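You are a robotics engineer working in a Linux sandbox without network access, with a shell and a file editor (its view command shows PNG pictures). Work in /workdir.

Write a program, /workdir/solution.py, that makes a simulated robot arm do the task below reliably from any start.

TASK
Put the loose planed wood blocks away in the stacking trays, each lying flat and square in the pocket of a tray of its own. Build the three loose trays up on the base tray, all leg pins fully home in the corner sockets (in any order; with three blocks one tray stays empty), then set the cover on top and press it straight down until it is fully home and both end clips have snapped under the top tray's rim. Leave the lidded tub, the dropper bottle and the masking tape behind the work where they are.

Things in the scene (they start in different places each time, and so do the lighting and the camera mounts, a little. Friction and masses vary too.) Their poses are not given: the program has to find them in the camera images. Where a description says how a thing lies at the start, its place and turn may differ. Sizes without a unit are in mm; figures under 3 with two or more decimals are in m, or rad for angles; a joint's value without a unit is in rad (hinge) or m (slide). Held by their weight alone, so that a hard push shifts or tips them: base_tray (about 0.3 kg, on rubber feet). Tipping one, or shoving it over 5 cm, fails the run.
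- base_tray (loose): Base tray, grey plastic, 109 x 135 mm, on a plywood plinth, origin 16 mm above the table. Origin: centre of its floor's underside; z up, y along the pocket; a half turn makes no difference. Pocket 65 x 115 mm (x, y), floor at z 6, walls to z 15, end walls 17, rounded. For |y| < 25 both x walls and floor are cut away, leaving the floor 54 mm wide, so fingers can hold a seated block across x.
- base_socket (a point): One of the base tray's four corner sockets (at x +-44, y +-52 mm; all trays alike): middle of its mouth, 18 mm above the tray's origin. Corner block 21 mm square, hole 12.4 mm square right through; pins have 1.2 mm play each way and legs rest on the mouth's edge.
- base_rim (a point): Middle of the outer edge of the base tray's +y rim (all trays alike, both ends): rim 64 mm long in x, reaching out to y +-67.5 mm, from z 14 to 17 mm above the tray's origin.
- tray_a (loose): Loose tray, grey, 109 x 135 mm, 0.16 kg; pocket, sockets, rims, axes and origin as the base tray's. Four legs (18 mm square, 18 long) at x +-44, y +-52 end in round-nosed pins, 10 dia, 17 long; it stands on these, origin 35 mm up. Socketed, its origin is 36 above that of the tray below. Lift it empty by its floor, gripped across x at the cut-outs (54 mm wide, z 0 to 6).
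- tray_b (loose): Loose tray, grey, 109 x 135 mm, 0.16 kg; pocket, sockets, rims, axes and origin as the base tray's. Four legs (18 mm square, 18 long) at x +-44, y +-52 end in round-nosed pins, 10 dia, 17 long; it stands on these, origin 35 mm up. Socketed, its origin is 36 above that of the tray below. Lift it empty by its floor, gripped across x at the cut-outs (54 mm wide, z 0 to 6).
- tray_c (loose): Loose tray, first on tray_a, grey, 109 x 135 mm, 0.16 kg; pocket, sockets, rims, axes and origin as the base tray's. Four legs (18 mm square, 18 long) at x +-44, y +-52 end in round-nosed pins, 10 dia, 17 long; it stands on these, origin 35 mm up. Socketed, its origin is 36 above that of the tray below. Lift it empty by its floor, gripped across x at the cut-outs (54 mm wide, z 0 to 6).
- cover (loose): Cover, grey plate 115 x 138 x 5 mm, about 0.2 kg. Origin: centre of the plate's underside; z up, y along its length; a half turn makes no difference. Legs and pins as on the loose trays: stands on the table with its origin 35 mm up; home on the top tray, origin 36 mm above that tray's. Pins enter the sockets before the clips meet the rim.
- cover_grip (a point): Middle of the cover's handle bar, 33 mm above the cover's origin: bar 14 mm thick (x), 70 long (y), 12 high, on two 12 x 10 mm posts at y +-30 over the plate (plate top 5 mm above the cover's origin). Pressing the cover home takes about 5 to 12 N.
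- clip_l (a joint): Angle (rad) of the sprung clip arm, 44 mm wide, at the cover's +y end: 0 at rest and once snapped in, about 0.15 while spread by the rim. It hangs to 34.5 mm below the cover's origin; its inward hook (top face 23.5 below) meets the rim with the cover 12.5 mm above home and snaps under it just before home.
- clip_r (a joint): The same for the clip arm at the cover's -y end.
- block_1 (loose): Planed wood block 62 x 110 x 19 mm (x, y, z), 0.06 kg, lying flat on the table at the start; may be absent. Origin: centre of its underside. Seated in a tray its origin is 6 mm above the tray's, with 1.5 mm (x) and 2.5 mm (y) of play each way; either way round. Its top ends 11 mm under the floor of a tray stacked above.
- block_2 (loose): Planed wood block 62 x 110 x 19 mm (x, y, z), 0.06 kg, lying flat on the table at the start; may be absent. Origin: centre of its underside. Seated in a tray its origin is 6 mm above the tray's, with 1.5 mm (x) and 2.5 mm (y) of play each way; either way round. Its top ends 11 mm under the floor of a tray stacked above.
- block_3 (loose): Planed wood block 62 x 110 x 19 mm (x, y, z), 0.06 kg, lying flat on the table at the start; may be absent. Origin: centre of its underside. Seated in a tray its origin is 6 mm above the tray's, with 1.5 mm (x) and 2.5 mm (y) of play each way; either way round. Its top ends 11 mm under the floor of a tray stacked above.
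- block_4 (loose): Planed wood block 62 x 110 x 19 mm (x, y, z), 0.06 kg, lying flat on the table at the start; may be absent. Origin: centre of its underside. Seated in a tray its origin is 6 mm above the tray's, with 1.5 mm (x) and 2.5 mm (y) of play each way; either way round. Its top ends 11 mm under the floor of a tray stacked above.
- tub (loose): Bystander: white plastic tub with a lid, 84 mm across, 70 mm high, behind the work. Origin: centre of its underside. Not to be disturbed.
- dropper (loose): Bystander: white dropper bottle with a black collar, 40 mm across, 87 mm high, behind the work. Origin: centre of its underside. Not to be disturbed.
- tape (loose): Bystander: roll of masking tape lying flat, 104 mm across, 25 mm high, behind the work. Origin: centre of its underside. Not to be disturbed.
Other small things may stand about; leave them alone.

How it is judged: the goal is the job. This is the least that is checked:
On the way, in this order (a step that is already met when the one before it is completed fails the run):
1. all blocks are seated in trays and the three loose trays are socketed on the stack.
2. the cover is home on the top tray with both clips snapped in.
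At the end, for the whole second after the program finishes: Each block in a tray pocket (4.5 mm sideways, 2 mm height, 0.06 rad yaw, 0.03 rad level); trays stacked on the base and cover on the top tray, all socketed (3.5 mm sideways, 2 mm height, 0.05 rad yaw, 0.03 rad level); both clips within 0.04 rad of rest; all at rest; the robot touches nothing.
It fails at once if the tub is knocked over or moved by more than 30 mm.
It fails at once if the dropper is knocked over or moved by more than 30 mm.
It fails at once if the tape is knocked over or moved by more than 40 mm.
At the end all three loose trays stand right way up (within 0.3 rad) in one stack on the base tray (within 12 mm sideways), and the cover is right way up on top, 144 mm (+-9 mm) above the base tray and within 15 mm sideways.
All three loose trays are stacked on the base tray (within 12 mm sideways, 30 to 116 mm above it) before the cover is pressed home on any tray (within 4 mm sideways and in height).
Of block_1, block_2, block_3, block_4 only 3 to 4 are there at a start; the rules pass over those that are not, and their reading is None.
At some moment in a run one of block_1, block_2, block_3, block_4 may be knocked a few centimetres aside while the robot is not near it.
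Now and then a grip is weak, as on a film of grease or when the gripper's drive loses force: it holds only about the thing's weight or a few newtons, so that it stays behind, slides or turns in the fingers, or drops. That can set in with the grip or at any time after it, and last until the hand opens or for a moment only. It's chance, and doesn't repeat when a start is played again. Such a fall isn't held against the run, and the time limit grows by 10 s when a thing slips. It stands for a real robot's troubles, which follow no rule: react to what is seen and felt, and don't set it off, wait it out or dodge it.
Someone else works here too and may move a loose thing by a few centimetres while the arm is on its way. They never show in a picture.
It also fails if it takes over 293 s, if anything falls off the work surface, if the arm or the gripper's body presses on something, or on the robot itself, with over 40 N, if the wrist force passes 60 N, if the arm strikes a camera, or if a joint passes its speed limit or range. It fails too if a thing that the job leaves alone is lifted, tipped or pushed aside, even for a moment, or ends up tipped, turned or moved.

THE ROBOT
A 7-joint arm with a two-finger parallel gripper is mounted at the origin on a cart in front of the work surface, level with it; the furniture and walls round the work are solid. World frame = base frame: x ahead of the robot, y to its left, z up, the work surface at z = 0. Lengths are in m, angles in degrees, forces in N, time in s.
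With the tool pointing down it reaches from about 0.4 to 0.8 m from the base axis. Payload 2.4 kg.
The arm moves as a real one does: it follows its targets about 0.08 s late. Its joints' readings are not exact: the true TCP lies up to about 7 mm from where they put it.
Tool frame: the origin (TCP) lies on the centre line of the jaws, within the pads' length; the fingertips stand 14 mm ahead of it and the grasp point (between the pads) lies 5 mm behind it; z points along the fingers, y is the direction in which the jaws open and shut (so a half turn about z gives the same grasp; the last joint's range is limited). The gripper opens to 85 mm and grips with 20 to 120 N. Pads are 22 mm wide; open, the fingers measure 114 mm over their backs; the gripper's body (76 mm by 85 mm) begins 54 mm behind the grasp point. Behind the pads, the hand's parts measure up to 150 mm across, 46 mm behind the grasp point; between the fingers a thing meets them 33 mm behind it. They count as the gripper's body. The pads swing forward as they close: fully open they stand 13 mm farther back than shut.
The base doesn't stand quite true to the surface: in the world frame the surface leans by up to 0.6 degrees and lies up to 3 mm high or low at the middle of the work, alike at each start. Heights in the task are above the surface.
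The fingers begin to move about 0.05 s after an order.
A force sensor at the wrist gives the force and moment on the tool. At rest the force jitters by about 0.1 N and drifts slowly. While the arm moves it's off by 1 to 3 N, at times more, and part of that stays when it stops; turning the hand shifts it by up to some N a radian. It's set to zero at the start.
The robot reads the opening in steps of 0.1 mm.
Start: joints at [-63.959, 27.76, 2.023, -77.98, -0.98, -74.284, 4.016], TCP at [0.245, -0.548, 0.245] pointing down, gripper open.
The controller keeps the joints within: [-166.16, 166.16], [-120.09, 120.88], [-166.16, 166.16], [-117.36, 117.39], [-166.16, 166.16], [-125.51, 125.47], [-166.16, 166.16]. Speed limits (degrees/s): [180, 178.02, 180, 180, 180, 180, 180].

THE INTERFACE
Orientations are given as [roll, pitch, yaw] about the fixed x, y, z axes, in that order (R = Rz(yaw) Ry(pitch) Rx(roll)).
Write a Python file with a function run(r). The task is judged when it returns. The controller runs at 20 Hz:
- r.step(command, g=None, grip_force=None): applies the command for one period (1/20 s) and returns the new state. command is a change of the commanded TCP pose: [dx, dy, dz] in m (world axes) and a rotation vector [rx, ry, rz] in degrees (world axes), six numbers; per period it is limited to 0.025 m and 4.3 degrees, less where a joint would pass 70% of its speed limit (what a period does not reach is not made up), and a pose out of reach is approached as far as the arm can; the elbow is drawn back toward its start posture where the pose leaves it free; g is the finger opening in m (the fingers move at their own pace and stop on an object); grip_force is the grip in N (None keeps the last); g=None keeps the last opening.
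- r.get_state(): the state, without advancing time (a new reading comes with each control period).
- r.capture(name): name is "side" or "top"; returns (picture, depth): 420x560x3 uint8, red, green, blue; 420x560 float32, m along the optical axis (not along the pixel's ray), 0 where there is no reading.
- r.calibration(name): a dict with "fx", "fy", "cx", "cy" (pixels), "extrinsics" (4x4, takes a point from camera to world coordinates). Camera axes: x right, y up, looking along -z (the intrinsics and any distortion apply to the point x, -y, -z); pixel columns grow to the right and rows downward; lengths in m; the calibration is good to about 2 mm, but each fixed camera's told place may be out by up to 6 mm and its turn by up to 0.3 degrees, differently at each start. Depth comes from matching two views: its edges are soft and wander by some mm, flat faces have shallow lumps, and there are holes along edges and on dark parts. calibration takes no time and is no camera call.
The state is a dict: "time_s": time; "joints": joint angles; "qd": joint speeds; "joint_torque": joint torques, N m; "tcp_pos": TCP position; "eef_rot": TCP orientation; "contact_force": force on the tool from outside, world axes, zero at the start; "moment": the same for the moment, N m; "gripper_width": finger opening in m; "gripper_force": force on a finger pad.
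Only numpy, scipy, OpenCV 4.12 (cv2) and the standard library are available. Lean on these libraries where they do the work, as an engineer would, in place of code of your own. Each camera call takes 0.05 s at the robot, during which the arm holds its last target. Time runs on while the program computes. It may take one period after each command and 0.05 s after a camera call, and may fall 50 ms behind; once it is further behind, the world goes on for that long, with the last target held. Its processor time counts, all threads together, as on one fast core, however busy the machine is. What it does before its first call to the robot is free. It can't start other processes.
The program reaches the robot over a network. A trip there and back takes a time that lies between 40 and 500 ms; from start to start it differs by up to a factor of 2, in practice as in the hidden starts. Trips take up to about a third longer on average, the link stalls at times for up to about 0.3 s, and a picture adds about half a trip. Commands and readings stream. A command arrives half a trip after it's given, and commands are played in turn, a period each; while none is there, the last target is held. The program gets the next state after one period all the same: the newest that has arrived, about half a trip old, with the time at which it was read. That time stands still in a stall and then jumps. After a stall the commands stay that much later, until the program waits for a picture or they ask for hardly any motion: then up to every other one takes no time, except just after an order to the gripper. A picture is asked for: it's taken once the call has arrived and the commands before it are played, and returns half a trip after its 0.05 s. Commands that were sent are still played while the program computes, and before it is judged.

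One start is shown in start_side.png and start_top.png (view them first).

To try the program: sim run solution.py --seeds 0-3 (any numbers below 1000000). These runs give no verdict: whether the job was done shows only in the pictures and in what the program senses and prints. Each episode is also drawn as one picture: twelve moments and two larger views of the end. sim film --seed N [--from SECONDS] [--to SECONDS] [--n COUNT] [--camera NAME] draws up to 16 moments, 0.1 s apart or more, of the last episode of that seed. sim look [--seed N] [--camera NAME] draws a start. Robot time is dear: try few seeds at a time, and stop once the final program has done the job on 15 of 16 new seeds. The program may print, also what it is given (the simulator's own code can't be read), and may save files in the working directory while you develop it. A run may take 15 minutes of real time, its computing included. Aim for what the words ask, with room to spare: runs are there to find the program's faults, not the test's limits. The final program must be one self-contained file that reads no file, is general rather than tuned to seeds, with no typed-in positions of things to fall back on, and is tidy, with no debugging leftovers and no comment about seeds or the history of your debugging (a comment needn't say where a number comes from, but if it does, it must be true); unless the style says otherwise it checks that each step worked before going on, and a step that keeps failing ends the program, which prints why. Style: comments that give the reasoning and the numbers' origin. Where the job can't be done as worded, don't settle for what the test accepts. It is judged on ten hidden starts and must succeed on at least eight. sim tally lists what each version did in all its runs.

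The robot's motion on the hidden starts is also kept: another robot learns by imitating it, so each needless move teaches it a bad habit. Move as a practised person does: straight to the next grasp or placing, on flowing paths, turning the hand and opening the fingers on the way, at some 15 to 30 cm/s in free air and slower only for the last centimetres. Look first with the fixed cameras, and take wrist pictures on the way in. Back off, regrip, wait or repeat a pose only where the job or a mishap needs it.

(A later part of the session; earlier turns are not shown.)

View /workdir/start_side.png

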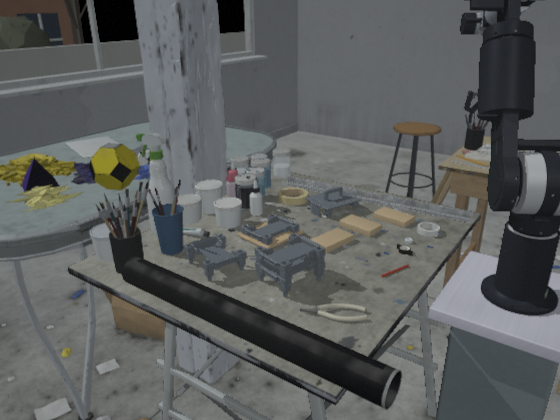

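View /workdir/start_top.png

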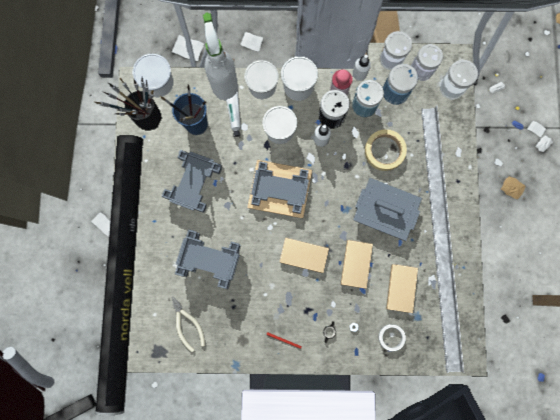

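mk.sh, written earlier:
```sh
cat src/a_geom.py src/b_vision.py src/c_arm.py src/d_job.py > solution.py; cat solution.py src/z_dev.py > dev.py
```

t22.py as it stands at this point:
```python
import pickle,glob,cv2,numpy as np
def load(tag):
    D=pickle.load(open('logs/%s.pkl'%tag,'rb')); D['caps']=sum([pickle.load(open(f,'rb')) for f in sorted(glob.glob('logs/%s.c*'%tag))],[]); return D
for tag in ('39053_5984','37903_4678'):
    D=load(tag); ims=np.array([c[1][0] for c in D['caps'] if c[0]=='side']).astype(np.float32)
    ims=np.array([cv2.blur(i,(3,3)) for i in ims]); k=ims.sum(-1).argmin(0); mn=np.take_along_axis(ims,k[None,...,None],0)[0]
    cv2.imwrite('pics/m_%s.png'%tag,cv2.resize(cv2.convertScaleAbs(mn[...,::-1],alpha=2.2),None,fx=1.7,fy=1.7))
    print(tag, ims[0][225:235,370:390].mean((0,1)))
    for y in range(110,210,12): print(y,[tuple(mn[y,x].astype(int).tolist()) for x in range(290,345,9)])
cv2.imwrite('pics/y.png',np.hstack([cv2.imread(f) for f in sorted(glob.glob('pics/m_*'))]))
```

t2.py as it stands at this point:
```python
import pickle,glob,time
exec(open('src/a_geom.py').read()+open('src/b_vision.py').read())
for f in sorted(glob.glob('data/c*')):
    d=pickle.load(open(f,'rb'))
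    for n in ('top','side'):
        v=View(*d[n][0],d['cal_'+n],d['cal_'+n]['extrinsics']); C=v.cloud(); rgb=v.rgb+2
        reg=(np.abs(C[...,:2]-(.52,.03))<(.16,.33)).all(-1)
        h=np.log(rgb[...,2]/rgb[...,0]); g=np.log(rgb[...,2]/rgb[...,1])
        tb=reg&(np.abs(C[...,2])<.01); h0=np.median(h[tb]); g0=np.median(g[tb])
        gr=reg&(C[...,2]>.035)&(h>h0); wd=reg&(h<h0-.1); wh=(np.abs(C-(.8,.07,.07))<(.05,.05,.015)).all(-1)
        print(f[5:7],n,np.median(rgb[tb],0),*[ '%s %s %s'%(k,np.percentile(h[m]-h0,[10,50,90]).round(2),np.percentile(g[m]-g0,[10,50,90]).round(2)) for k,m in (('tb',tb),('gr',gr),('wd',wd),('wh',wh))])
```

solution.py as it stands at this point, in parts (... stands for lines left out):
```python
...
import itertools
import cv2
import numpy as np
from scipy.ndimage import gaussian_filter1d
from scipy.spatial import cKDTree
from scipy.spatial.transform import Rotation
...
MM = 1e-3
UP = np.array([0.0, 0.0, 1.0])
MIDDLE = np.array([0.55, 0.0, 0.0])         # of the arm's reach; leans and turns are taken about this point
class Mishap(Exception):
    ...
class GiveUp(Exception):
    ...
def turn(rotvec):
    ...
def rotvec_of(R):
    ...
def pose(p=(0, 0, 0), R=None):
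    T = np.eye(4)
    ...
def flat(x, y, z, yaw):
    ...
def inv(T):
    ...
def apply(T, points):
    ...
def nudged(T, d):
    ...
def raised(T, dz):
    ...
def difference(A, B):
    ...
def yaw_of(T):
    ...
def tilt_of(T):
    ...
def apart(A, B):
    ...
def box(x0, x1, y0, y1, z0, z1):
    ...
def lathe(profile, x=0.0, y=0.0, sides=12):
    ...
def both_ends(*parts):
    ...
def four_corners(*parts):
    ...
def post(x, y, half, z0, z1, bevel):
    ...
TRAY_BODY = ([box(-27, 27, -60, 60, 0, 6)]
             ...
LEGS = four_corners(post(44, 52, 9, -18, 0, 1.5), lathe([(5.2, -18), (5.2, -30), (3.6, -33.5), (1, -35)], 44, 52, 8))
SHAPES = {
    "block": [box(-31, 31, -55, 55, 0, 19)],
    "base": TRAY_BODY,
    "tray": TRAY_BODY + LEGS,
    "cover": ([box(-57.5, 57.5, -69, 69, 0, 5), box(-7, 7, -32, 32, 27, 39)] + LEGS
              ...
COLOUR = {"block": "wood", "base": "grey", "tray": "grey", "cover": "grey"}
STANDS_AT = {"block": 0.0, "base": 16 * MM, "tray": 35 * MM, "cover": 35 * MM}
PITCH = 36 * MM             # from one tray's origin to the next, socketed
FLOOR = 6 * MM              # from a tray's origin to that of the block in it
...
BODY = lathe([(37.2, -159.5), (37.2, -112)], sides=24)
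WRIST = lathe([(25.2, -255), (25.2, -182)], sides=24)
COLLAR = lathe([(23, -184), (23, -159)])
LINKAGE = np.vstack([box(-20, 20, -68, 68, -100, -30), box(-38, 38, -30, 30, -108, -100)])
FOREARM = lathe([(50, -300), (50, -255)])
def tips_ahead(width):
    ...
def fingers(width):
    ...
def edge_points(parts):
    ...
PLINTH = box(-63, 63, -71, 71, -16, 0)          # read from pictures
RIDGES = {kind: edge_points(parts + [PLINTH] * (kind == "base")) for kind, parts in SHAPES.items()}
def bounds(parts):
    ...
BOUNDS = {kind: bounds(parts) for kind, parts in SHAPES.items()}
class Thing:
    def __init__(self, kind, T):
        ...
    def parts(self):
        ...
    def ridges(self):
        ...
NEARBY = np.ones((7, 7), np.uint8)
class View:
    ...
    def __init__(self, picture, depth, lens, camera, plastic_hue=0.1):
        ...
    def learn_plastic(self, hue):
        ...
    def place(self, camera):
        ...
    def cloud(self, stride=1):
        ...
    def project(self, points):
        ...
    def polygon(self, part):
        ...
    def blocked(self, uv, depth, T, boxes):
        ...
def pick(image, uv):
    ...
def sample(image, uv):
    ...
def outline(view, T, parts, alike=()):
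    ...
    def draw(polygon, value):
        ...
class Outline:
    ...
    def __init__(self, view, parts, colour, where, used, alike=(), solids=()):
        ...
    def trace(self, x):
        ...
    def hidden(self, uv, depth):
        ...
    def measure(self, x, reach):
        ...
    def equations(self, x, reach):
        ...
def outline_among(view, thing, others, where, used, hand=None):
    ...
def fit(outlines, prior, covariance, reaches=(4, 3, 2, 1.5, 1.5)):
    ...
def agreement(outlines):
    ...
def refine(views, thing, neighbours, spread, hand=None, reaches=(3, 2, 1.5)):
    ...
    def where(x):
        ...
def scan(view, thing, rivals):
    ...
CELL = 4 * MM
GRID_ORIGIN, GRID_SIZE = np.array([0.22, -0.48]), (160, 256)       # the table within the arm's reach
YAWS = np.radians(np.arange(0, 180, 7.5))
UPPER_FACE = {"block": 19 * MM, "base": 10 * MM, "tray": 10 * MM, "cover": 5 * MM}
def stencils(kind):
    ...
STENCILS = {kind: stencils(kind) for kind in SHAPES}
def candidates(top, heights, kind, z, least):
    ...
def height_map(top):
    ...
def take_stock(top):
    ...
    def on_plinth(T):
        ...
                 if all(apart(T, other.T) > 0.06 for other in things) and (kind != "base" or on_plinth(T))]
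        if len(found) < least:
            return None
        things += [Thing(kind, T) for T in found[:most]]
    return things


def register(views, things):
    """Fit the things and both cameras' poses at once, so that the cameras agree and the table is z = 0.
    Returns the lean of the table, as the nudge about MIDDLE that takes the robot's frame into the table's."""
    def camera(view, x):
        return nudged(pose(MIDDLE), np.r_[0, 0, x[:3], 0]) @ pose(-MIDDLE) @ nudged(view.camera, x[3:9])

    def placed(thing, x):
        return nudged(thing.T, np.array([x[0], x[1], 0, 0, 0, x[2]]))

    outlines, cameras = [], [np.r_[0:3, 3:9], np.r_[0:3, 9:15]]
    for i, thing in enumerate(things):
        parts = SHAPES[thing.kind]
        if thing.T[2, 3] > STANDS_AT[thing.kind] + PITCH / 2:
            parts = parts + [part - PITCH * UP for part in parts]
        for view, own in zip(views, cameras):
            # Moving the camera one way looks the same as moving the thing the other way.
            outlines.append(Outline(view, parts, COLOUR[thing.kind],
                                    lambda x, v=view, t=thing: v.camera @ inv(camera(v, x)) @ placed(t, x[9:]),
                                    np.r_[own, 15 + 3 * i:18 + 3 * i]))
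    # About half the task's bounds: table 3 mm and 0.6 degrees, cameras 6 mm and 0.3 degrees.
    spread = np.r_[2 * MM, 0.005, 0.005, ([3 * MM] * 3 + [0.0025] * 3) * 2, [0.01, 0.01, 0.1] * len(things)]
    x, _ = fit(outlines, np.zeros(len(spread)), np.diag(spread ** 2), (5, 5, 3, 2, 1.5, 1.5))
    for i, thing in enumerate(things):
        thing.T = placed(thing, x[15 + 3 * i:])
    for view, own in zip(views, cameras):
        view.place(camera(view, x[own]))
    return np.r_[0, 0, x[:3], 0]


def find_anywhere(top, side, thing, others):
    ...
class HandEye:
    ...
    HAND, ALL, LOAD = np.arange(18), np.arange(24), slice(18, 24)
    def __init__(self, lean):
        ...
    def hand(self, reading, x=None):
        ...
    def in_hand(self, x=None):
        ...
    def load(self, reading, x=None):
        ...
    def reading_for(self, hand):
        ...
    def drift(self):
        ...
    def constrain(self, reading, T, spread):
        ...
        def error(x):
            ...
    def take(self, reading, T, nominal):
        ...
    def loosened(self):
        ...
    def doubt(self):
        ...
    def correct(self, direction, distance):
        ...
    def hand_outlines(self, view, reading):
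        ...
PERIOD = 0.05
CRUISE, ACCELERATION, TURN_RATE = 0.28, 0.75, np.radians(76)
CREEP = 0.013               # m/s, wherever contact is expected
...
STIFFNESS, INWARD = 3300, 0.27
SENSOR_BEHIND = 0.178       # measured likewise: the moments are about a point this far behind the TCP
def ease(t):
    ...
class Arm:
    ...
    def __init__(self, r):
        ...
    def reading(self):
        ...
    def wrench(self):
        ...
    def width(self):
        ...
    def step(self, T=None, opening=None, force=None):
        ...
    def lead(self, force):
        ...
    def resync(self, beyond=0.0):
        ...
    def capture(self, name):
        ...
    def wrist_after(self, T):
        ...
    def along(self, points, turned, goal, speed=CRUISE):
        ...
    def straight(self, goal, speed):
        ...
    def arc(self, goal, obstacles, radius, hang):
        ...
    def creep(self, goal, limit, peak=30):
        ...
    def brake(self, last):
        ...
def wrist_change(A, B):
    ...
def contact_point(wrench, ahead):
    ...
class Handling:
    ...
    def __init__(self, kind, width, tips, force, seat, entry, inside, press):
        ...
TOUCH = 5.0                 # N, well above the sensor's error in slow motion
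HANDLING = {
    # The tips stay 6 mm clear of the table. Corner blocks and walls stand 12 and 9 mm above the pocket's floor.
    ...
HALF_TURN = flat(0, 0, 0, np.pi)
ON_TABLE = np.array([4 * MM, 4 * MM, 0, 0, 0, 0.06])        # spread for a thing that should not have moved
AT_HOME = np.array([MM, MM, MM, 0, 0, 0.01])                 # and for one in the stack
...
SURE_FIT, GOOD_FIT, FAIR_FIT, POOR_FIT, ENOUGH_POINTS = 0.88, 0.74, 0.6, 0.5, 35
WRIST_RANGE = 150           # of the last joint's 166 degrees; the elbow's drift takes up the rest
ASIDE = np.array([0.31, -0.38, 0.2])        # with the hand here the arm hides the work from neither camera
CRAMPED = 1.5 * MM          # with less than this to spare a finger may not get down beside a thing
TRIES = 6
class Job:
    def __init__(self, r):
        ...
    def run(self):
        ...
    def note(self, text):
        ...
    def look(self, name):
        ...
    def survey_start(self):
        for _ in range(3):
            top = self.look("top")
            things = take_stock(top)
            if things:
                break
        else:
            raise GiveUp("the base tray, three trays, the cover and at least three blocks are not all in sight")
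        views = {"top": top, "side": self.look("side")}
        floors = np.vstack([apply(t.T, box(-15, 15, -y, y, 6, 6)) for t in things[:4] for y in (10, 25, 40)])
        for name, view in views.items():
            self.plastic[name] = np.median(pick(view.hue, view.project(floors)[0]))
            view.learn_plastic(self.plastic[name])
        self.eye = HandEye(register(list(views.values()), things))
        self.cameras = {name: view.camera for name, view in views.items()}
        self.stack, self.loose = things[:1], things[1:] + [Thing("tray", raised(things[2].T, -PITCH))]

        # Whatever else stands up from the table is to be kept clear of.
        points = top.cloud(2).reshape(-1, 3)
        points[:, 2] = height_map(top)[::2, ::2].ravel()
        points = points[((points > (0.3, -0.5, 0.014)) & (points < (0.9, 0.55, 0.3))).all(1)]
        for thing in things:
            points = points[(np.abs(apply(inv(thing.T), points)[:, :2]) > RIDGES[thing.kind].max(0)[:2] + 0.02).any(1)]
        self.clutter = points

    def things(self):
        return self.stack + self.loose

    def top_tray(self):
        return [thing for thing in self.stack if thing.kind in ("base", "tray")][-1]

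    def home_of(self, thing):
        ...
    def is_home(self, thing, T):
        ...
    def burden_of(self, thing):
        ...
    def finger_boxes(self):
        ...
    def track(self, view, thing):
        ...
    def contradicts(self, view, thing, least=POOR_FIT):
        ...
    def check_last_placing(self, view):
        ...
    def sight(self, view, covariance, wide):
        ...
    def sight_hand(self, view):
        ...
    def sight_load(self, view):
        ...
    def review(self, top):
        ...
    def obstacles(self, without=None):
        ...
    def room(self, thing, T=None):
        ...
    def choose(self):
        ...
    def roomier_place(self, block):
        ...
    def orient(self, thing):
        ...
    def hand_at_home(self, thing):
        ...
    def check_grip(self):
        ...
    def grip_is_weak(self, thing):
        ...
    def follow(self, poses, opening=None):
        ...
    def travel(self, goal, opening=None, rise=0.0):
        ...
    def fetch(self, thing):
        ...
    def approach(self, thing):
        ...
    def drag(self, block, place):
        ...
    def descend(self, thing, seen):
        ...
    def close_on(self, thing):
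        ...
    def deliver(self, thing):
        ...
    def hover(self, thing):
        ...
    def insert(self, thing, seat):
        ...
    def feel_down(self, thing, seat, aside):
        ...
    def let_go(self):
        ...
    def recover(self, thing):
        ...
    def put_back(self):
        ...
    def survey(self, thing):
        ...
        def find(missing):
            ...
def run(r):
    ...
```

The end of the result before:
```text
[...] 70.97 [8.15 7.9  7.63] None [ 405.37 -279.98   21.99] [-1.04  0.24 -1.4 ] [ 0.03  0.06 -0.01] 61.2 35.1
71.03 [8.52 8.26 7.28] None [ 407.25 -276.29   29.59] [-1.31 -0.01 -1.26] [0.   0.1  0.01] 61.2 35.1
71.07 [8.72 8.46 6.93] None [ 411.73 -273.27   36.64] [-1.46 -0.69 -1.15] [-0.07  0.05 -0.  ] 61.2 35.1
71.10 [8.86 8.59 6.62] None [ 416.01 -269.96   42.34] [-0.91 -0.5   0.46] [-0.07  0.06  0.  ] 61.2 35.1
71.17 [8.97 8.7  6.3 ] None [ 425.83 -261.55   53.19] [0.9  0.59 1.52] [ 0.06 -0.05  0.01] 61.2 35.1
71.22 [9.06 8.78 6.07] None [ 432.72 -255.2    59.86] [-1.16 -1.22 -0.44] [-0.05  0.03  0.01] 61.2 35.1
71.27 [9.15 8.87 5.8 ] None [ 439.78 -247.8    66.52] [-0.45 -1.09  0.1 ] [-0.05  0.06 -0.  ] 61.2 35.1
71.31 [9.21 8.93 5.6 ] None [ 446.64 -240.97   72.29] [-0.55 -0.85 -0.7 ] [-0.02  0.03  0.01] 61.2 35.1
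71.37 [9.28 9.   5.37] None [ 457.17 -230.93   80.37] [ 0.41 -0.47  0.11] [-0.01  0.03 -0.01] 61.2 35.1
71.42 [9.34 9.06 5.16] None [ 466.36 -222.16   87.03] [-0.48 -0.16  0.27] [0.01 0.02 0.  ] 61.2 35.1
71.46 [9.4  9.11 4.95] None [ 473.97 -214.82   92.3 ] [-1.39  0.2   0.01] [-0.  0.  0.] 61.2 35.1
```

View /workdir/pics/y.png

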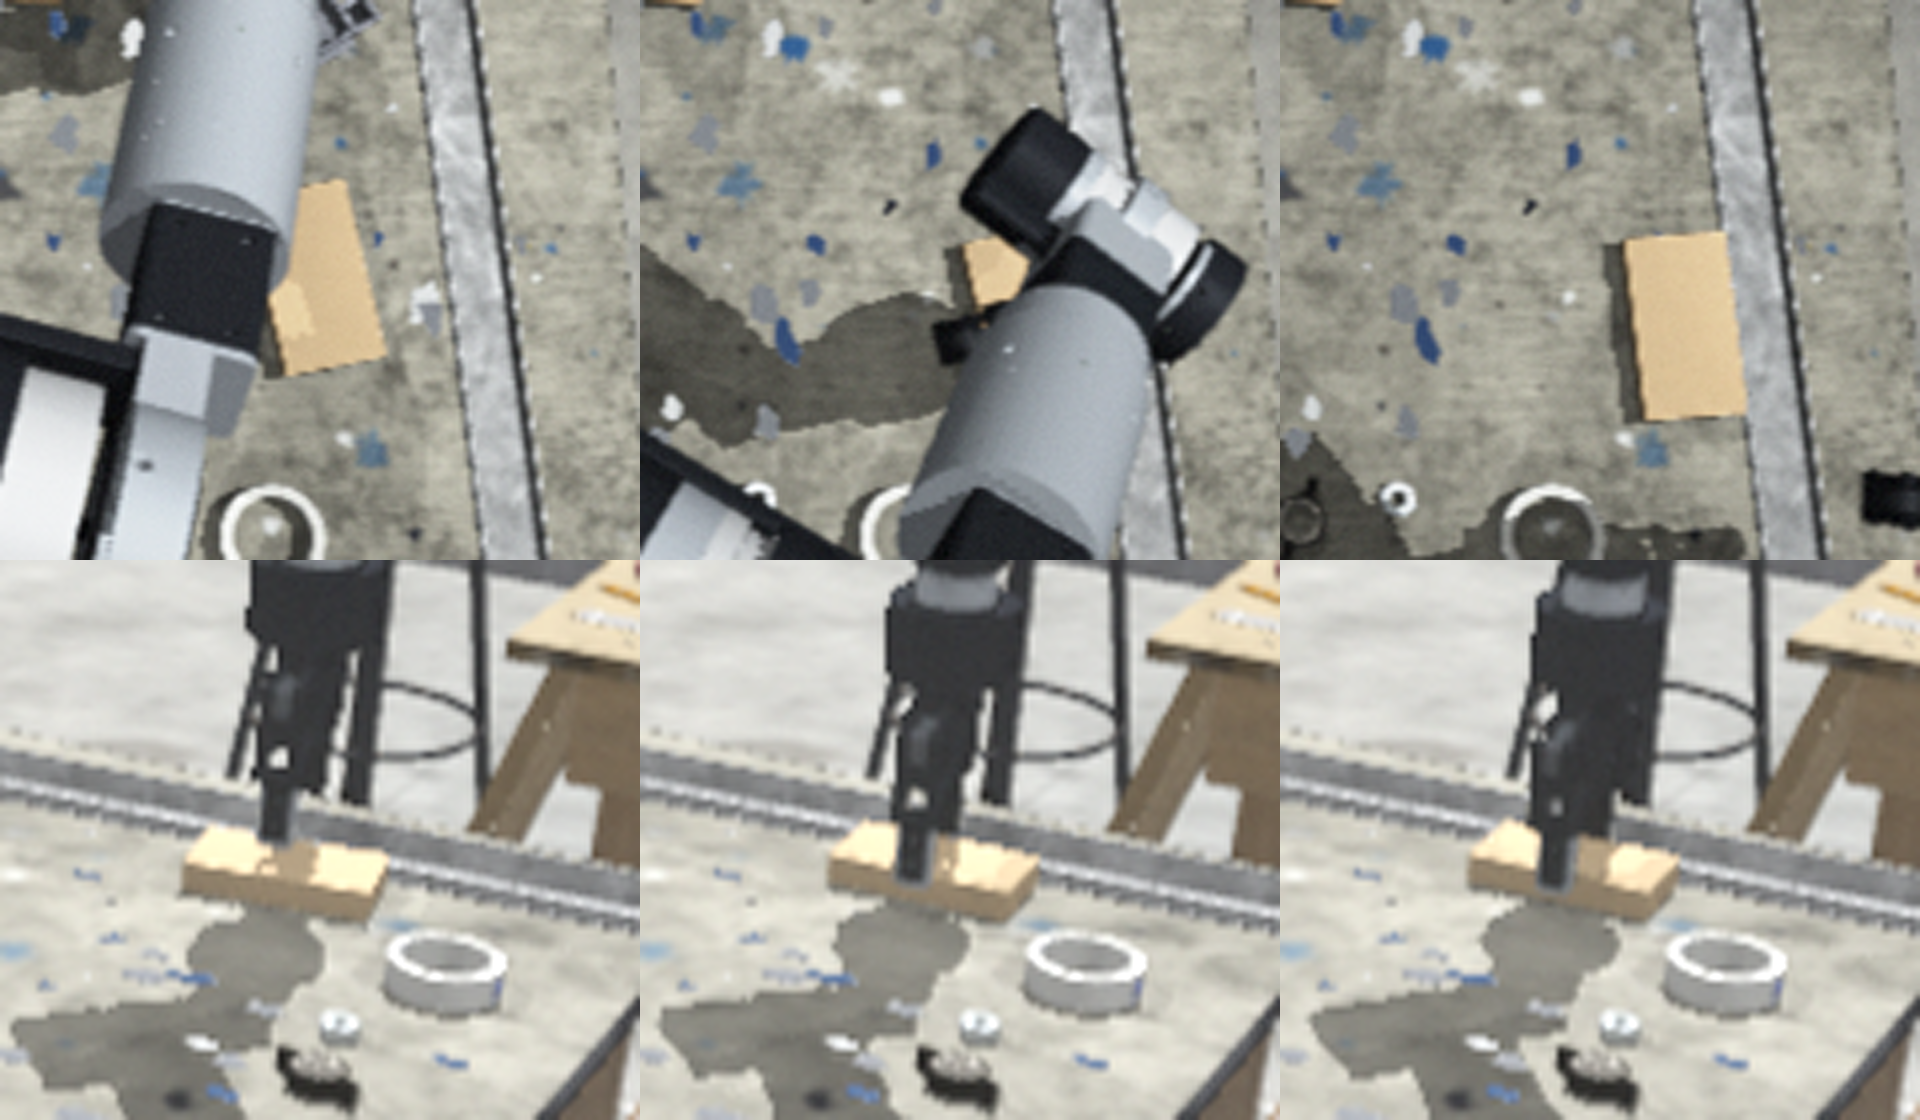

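```bash
cd /workdir && cat > t25.py <<'E'
import pickle,glob,time
exec(open('solution.py').read())
np.set_printoptions(precision=1,suppress=True,linewidth=220)
class Fake:
    def __init__(s,d): s.d=d
    def get_state(s): return s.d['s']
    def calibration(s,n): return s.d['cal_'+n]
    def capture(s,n): return s.d[n][0]
rows=[]
for k,f in enumerate(sorted(glob.glob('data/p*'))[:6]):
    d=pickle.load(open(f,'rb')); j=Job(Fake(d)); v=View(*d['top'][0],j.lenses['top'],j.cameras['top']); h=height_map(v); c=v.cloud()
    s=View(*d['side'][0],j.lenses['side'],j.cameras['side'])
    xs=np.arange(.38,.62,.004)
    # rail profile
    prof=[]
    for y in np.arange(-.28,-.40,-.003):
        P=np.c_[xs,y+0.11*(xs-.41)*1,0*xs]; uv=v.project(P)[0]; hh=pick(h,uv); ok=pick(v.depth,uv)>0; prof.append(np.median(hh[ok])*1e3 if ok.sum()>9 else np.nan)
    print(np.array(prof))
    if k<2:
        im=cv2.applyColorMap(np.clip((h+0.005)*255/0.025,0,255).astype(np.uint8),cv2.COLORMAP_JET); im[v.depth==0]=0
        rows.append(np.hstack([cv2.resize(a[60:400,100:500],None,fx=2.3,fy=2.3,interpolation=cv2.INTER_NEAREST) for a in (d['top'][0][0][...,::-1],im)]))
cv2.imwrite('pics/y.png',np.vstack(rows))
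E
python3 t25.py; sim tally | tail -4
```

View /workdir/pics/y.png

```text
[ 1.1  1.1  0.8  1.2  0.4  0.1 -0.  -0.3 -0.2 -0.1  0.1  0.   0.3  1.4  2.4  4.2  5.   4.7  4.3  4.2  3.6  3.1  3.   2.6  3.1  4.1  4.9  6.9  9.   9.3  8.5  5.5  4.3  1.8  1.2  0.5 -0.6 -1.2 -1.4 -1.7]
[ 1.9  2.6  1.8  1.4  1.8  1.1  0.6 -0.2 -0.6 -0.7 -0.3 -0.3  0.1  0.3  1.1  2.7  3.1  3.5  2.7  1.9  2.   2.   1.7  2.   2.6  3.5  5.2  6.9  6.5  4.3  2.5  0.7 -0.3 -0.7 -1.8 -2.  -2.6 -2.3 -2.4 -2.7]
[ 3.2  2.1  1.1  0.4 -0.  -0.3 -0.3 -0.7 -0.7 -0.9 -1.3 -1.2 -1.4 -0.8 -0.5 -0.1  1.   2.2  2.9  2.7  2.1  1.8  1.3  1.9  1.5  0.8  0.9  1.6  3.4  5.6  7.2  7.1  6.3  3.9  1.  -0.2 -0.5 -0.7 -1.4 -1.5]
[-0.3 -0.8 -1.3 -0.7 -0.   0.1  0.3  0.4  0.6  0.7  1.1  1.3  1.5  2.2  3.2  3.7  3.9  3.4  2.4  2.3  2.2  1.6  1.7  2.4  3.7  3.9  5.9  7.1  6.3  5.7  2.7  1.  -0.  -0.2 -0.3 -0.8 -1.4 -1.3 -1.5 -1.6]
[ 6.3  4.2  3.9  3.2  1.8  0.5 -0.3 -0.6 -0.1 -0.4 -0.2 -0.7 -0.7 -0.5 -0.6  0.3  1.   1.4  1.5  0.5 -0.1 -1.  -0.8 -1.  -0.9  0.1  2.4  4.8  6.2  7.3  7.3  5.   1.2 -0.7 -1.6 -2.  -2.3 -2.4 -2.4 -2.2]
[-0.8 -0.8 -0.4 -0.8 -0.8 -1.1 -0.6 -0.2 -0.5 -0.6 -0.2 -0.2  1.1  2.3  3.3  3.4  3.3  3.8  3.9  2.8  2.3  2.7  2.7  2.5  2.1  2.9  4.3  6.8  8.3  9.   6.5  3.5  1.8  0.3 -0.3  0.  -0.3  0.1 -0.2  0.7]
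version 10, per.py: 24 runs, on seeds 100-123; peak wrist force 0 N, highest fall 0 mm, largest shift of a thing to be left alone 0 mm
version 11, dev.py: 4 runs, on seeds 103,116,120-121; peak wrist force 31 N, highest fall 0 mm, largest shift of a thing to be left alone 0 mm
version 12, dev.py: 5 runs, on seeds 102,106,115,120,207; peak wrist force 48 N, highest fall 0 mm, largest shift of a thing to be left alone 0 mm
version 13, solution.py as it stands: 8 runs, on seeds 200-207; peak wrist force 44 N, highest fall 6 mm, largest shift of a thing to be left alone 0 mm
```

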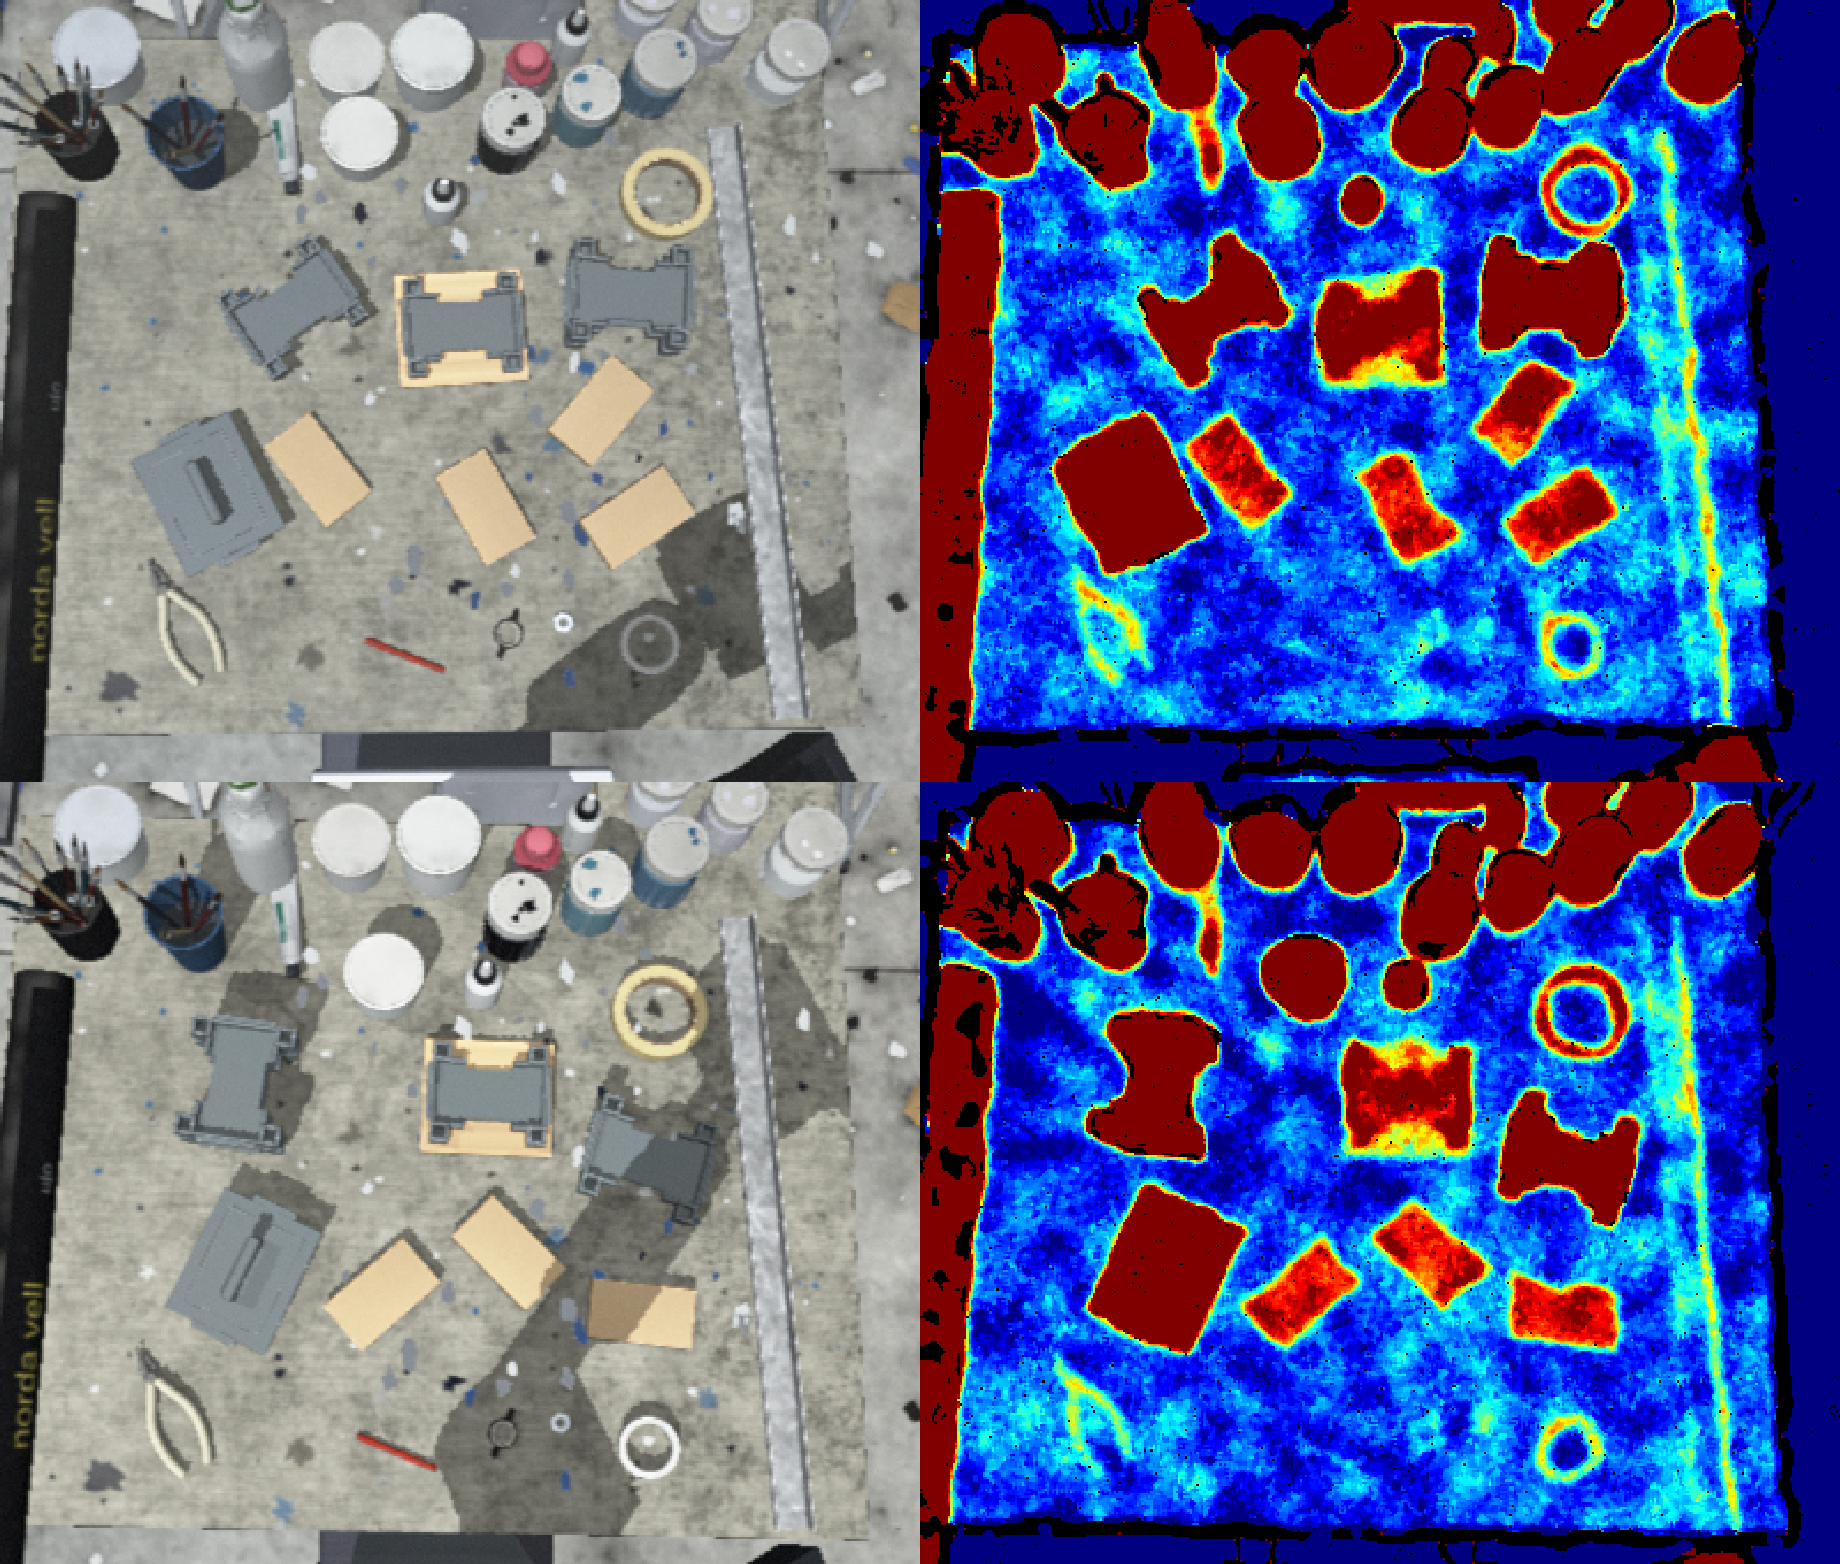

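```bash
cd /workdir && python3 - <<'E'
def sub(f,a,b):
    s=open(f).read(); assert a in s,a; open(f,'w').write(s.replace(a,b))
sub('src/b_vision.py','''def register(views, things):''','''def find_clutter(top, things):
    """Points on whatever else is on the table, to be kept clear of."""
    heights, cloud = height_map(top), top.cloud()
    own = np.zeros(heights.shape, np.uint8)
    for thing in things:
        for part in SHAPES[thing.kind] + [PLINTH] * (thing.kind == "base"):
            cv2.fillConvexPoly(own, np.rint(top.polygon(apply(thing.T, part))).astype(np.int32), 1)
    clear_by = cv2.distanceTransform(1 - own, cv2.DIST_L2, 3)
    # Depth has lumps of some 5 mm, spills over edges and all but misses thin walls. So low things are told by their
    # hue, and from the paint spots on the table (up to 20 pixels long) by their length.
    unlike = (np.abs(top.hue) > 0.04) & (clear_by > 2.5) & (heights > -0.012) & (heights < 0.014)
    _, labels, stats, _ = cv2.connectedComponentsWithStats(unlike.astype(np.uint8), connectivity=4)
    low = unlike & (stats[:, 2:4].max(1) > 24)[labels]
    tall = (heights >= 0.014) & (heights < 0.3) & (clear_by > 8)
    cloud[..., 2] = np.maximum(heights, 0.014)
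    points = cloud[::2, ::2][(low | tall)[::2, ::2]]
    return points[((points[:, :2] > (0.25, -0.5)) & (points[:, :2] < (0.9, 0.55))).all(1)]


def register(views, things):''')
s=open('src/d_job.py').read()
a=s.index("\n        # Whatever else stands up"); b=s.index("    def things(self)")
s=s[:a]+"        self.clutter = find_clutter(top, self.things())\n\n"+s[b:]
open('src/d_job.py','w').write(s)
E
cp solution.py sol_v5.py; sh mk.sh; cat > t26.py <<'E'
import pickle,glob,time
exec(open('solution.py').read())
class Fake:
    def __init__(s,d): s.d=d
    def get_state(s): return s.d['s']
    def calibration(s,n): return s.d['cal_'+n]
    def capture(s,n): return s.d[n][0]
T=[]
for k,f in enumerate(sorted(glob.glob('data/[pc]*'))):
    d=pickle.load(open(f,'rb')); j=Job(Fake(d)); v=View(*d['top'][0],j.lenses['top'],j.cameras['top'])
    im=d['top'][0][0][...,::-1].copy(); P=j.clutter.copy(); low=P[:,2]<=0.0141; P[low,2]=0.004; uv=v.project(P)[0].round().astype(int).clip(0,(559,419))
    for u,l in zip(uv,low): im[u[1]:u[1]+2,u[0]:u[0]+2]=(0,0,255) if l else (255,0,0)
    T.append(im[100:385,110:490])
    out=''
    while j.loose:
        t=j.choose(); out+=' %s%d'%(t.kind[0],j.room(t)[0]*1e3); t.T=j.home_of(t); j.loose.remove(t); j.stack.append(t); j.eye.P[:3,:3]=np.eye(3)*1e-6
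    print(f,len(P),out)
cv2.imwrite('pics/y.png',np.vstack([np.hstack(T[i:i+5]) for i in range(0,30,5)]))
E
python3 t26.py
```

View /workdir/pics/y.png

```text
data/c0_888.pkl 5280  b29 t121 b6 t246 b19 t51 b1 c139
data/c1_889.pkl 5107  b30 t60 b120 t45 b23 t52 b9 c131
data/c2_890.pkl 4892  b16 t610 b7 t64 b78 t84 c287
data/c3_892.pkl 4801  b20 t203 b12 t171 b5 t186 c215
data/c4_922.pkl 5055  b13 t185 b30 t160 b-6 t103 b141 c92
data/c5_923.pkl 4992  b74 t276 b6 t272 b13 t62 c341
data/p358299.pkl 5123  b54 t155 b6 t138 b125 t95 b-11 c145
data/p359449.pkl 5183  b18 t156 b24 t259 b3 t125 c144
data/p361799.pkl 5188  b51 t89 b62 t53 b22 t48 b26 c77
data/p368447.pkl 5269  b35 t153 b72 t38 b2 t127 c283
data/p368796.pkl 5338  b13 t395 b79 t103 b27 t67 b-4 c342
data/p369596.pkl 5282  b15 t137 b91 t97 b21 t64 c217
data/p369603.pkl 4762  b20 t86 b7 t38 b67 t62 b18 c35
data/p371754.pkl 5174  b56 t268 b6 t203 b158 t59 b35 c162
data/p372348.pkl 5005  b11 t163 b126 t46 b45 t109 c373
data/p372366.pkl 5190  b32 t268 b8 t94 b4 t259 c152
data/p372654.pkl 5067  b16 t153 b32 t31 b29 t132 b-2 c209
data/p373280.pkl 4922  b20 t988 b11 t209 b44 t129 c109
data/p374348.pkl 5145  b12 t321 b16 t177 b7 t64 c110
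data/p376528.pkl 5027  b29 t988 b10 t44 b9 t254 c183
data/p378966.pkl 5160  b37 t164 b87 t51 b36 t369 c98
data/p379034.pkl 4734  b93 t219 b211 t39 b15 t215 b9 c635
data/p379805.pkl 4938  b13 t37 b133 t17 b7 t16 c123
data/p387834.pkl 4848  b30 t311 b39 t78 b47 t32 b23 c215
data/p390531.pkl 4896  b144 t140 b29 t45 b115 t48 c273
data/p394889.pkl 5119  b22 t255 b27 t255 b18 t143 b2 c129
data/p399186.pkl 5030  b10 t87 b10 t122 b4 t33 b-34 c207
data/p399326.pkl 5187  b32 t240 b7 t240 b35 t44 c100
data/p400247.pkl 5055  b97 t57 b8 t37 b23 t40 c78
data/p403260.pkl 4558  b34 t239 b23 t100 t76 b-65 c192
```

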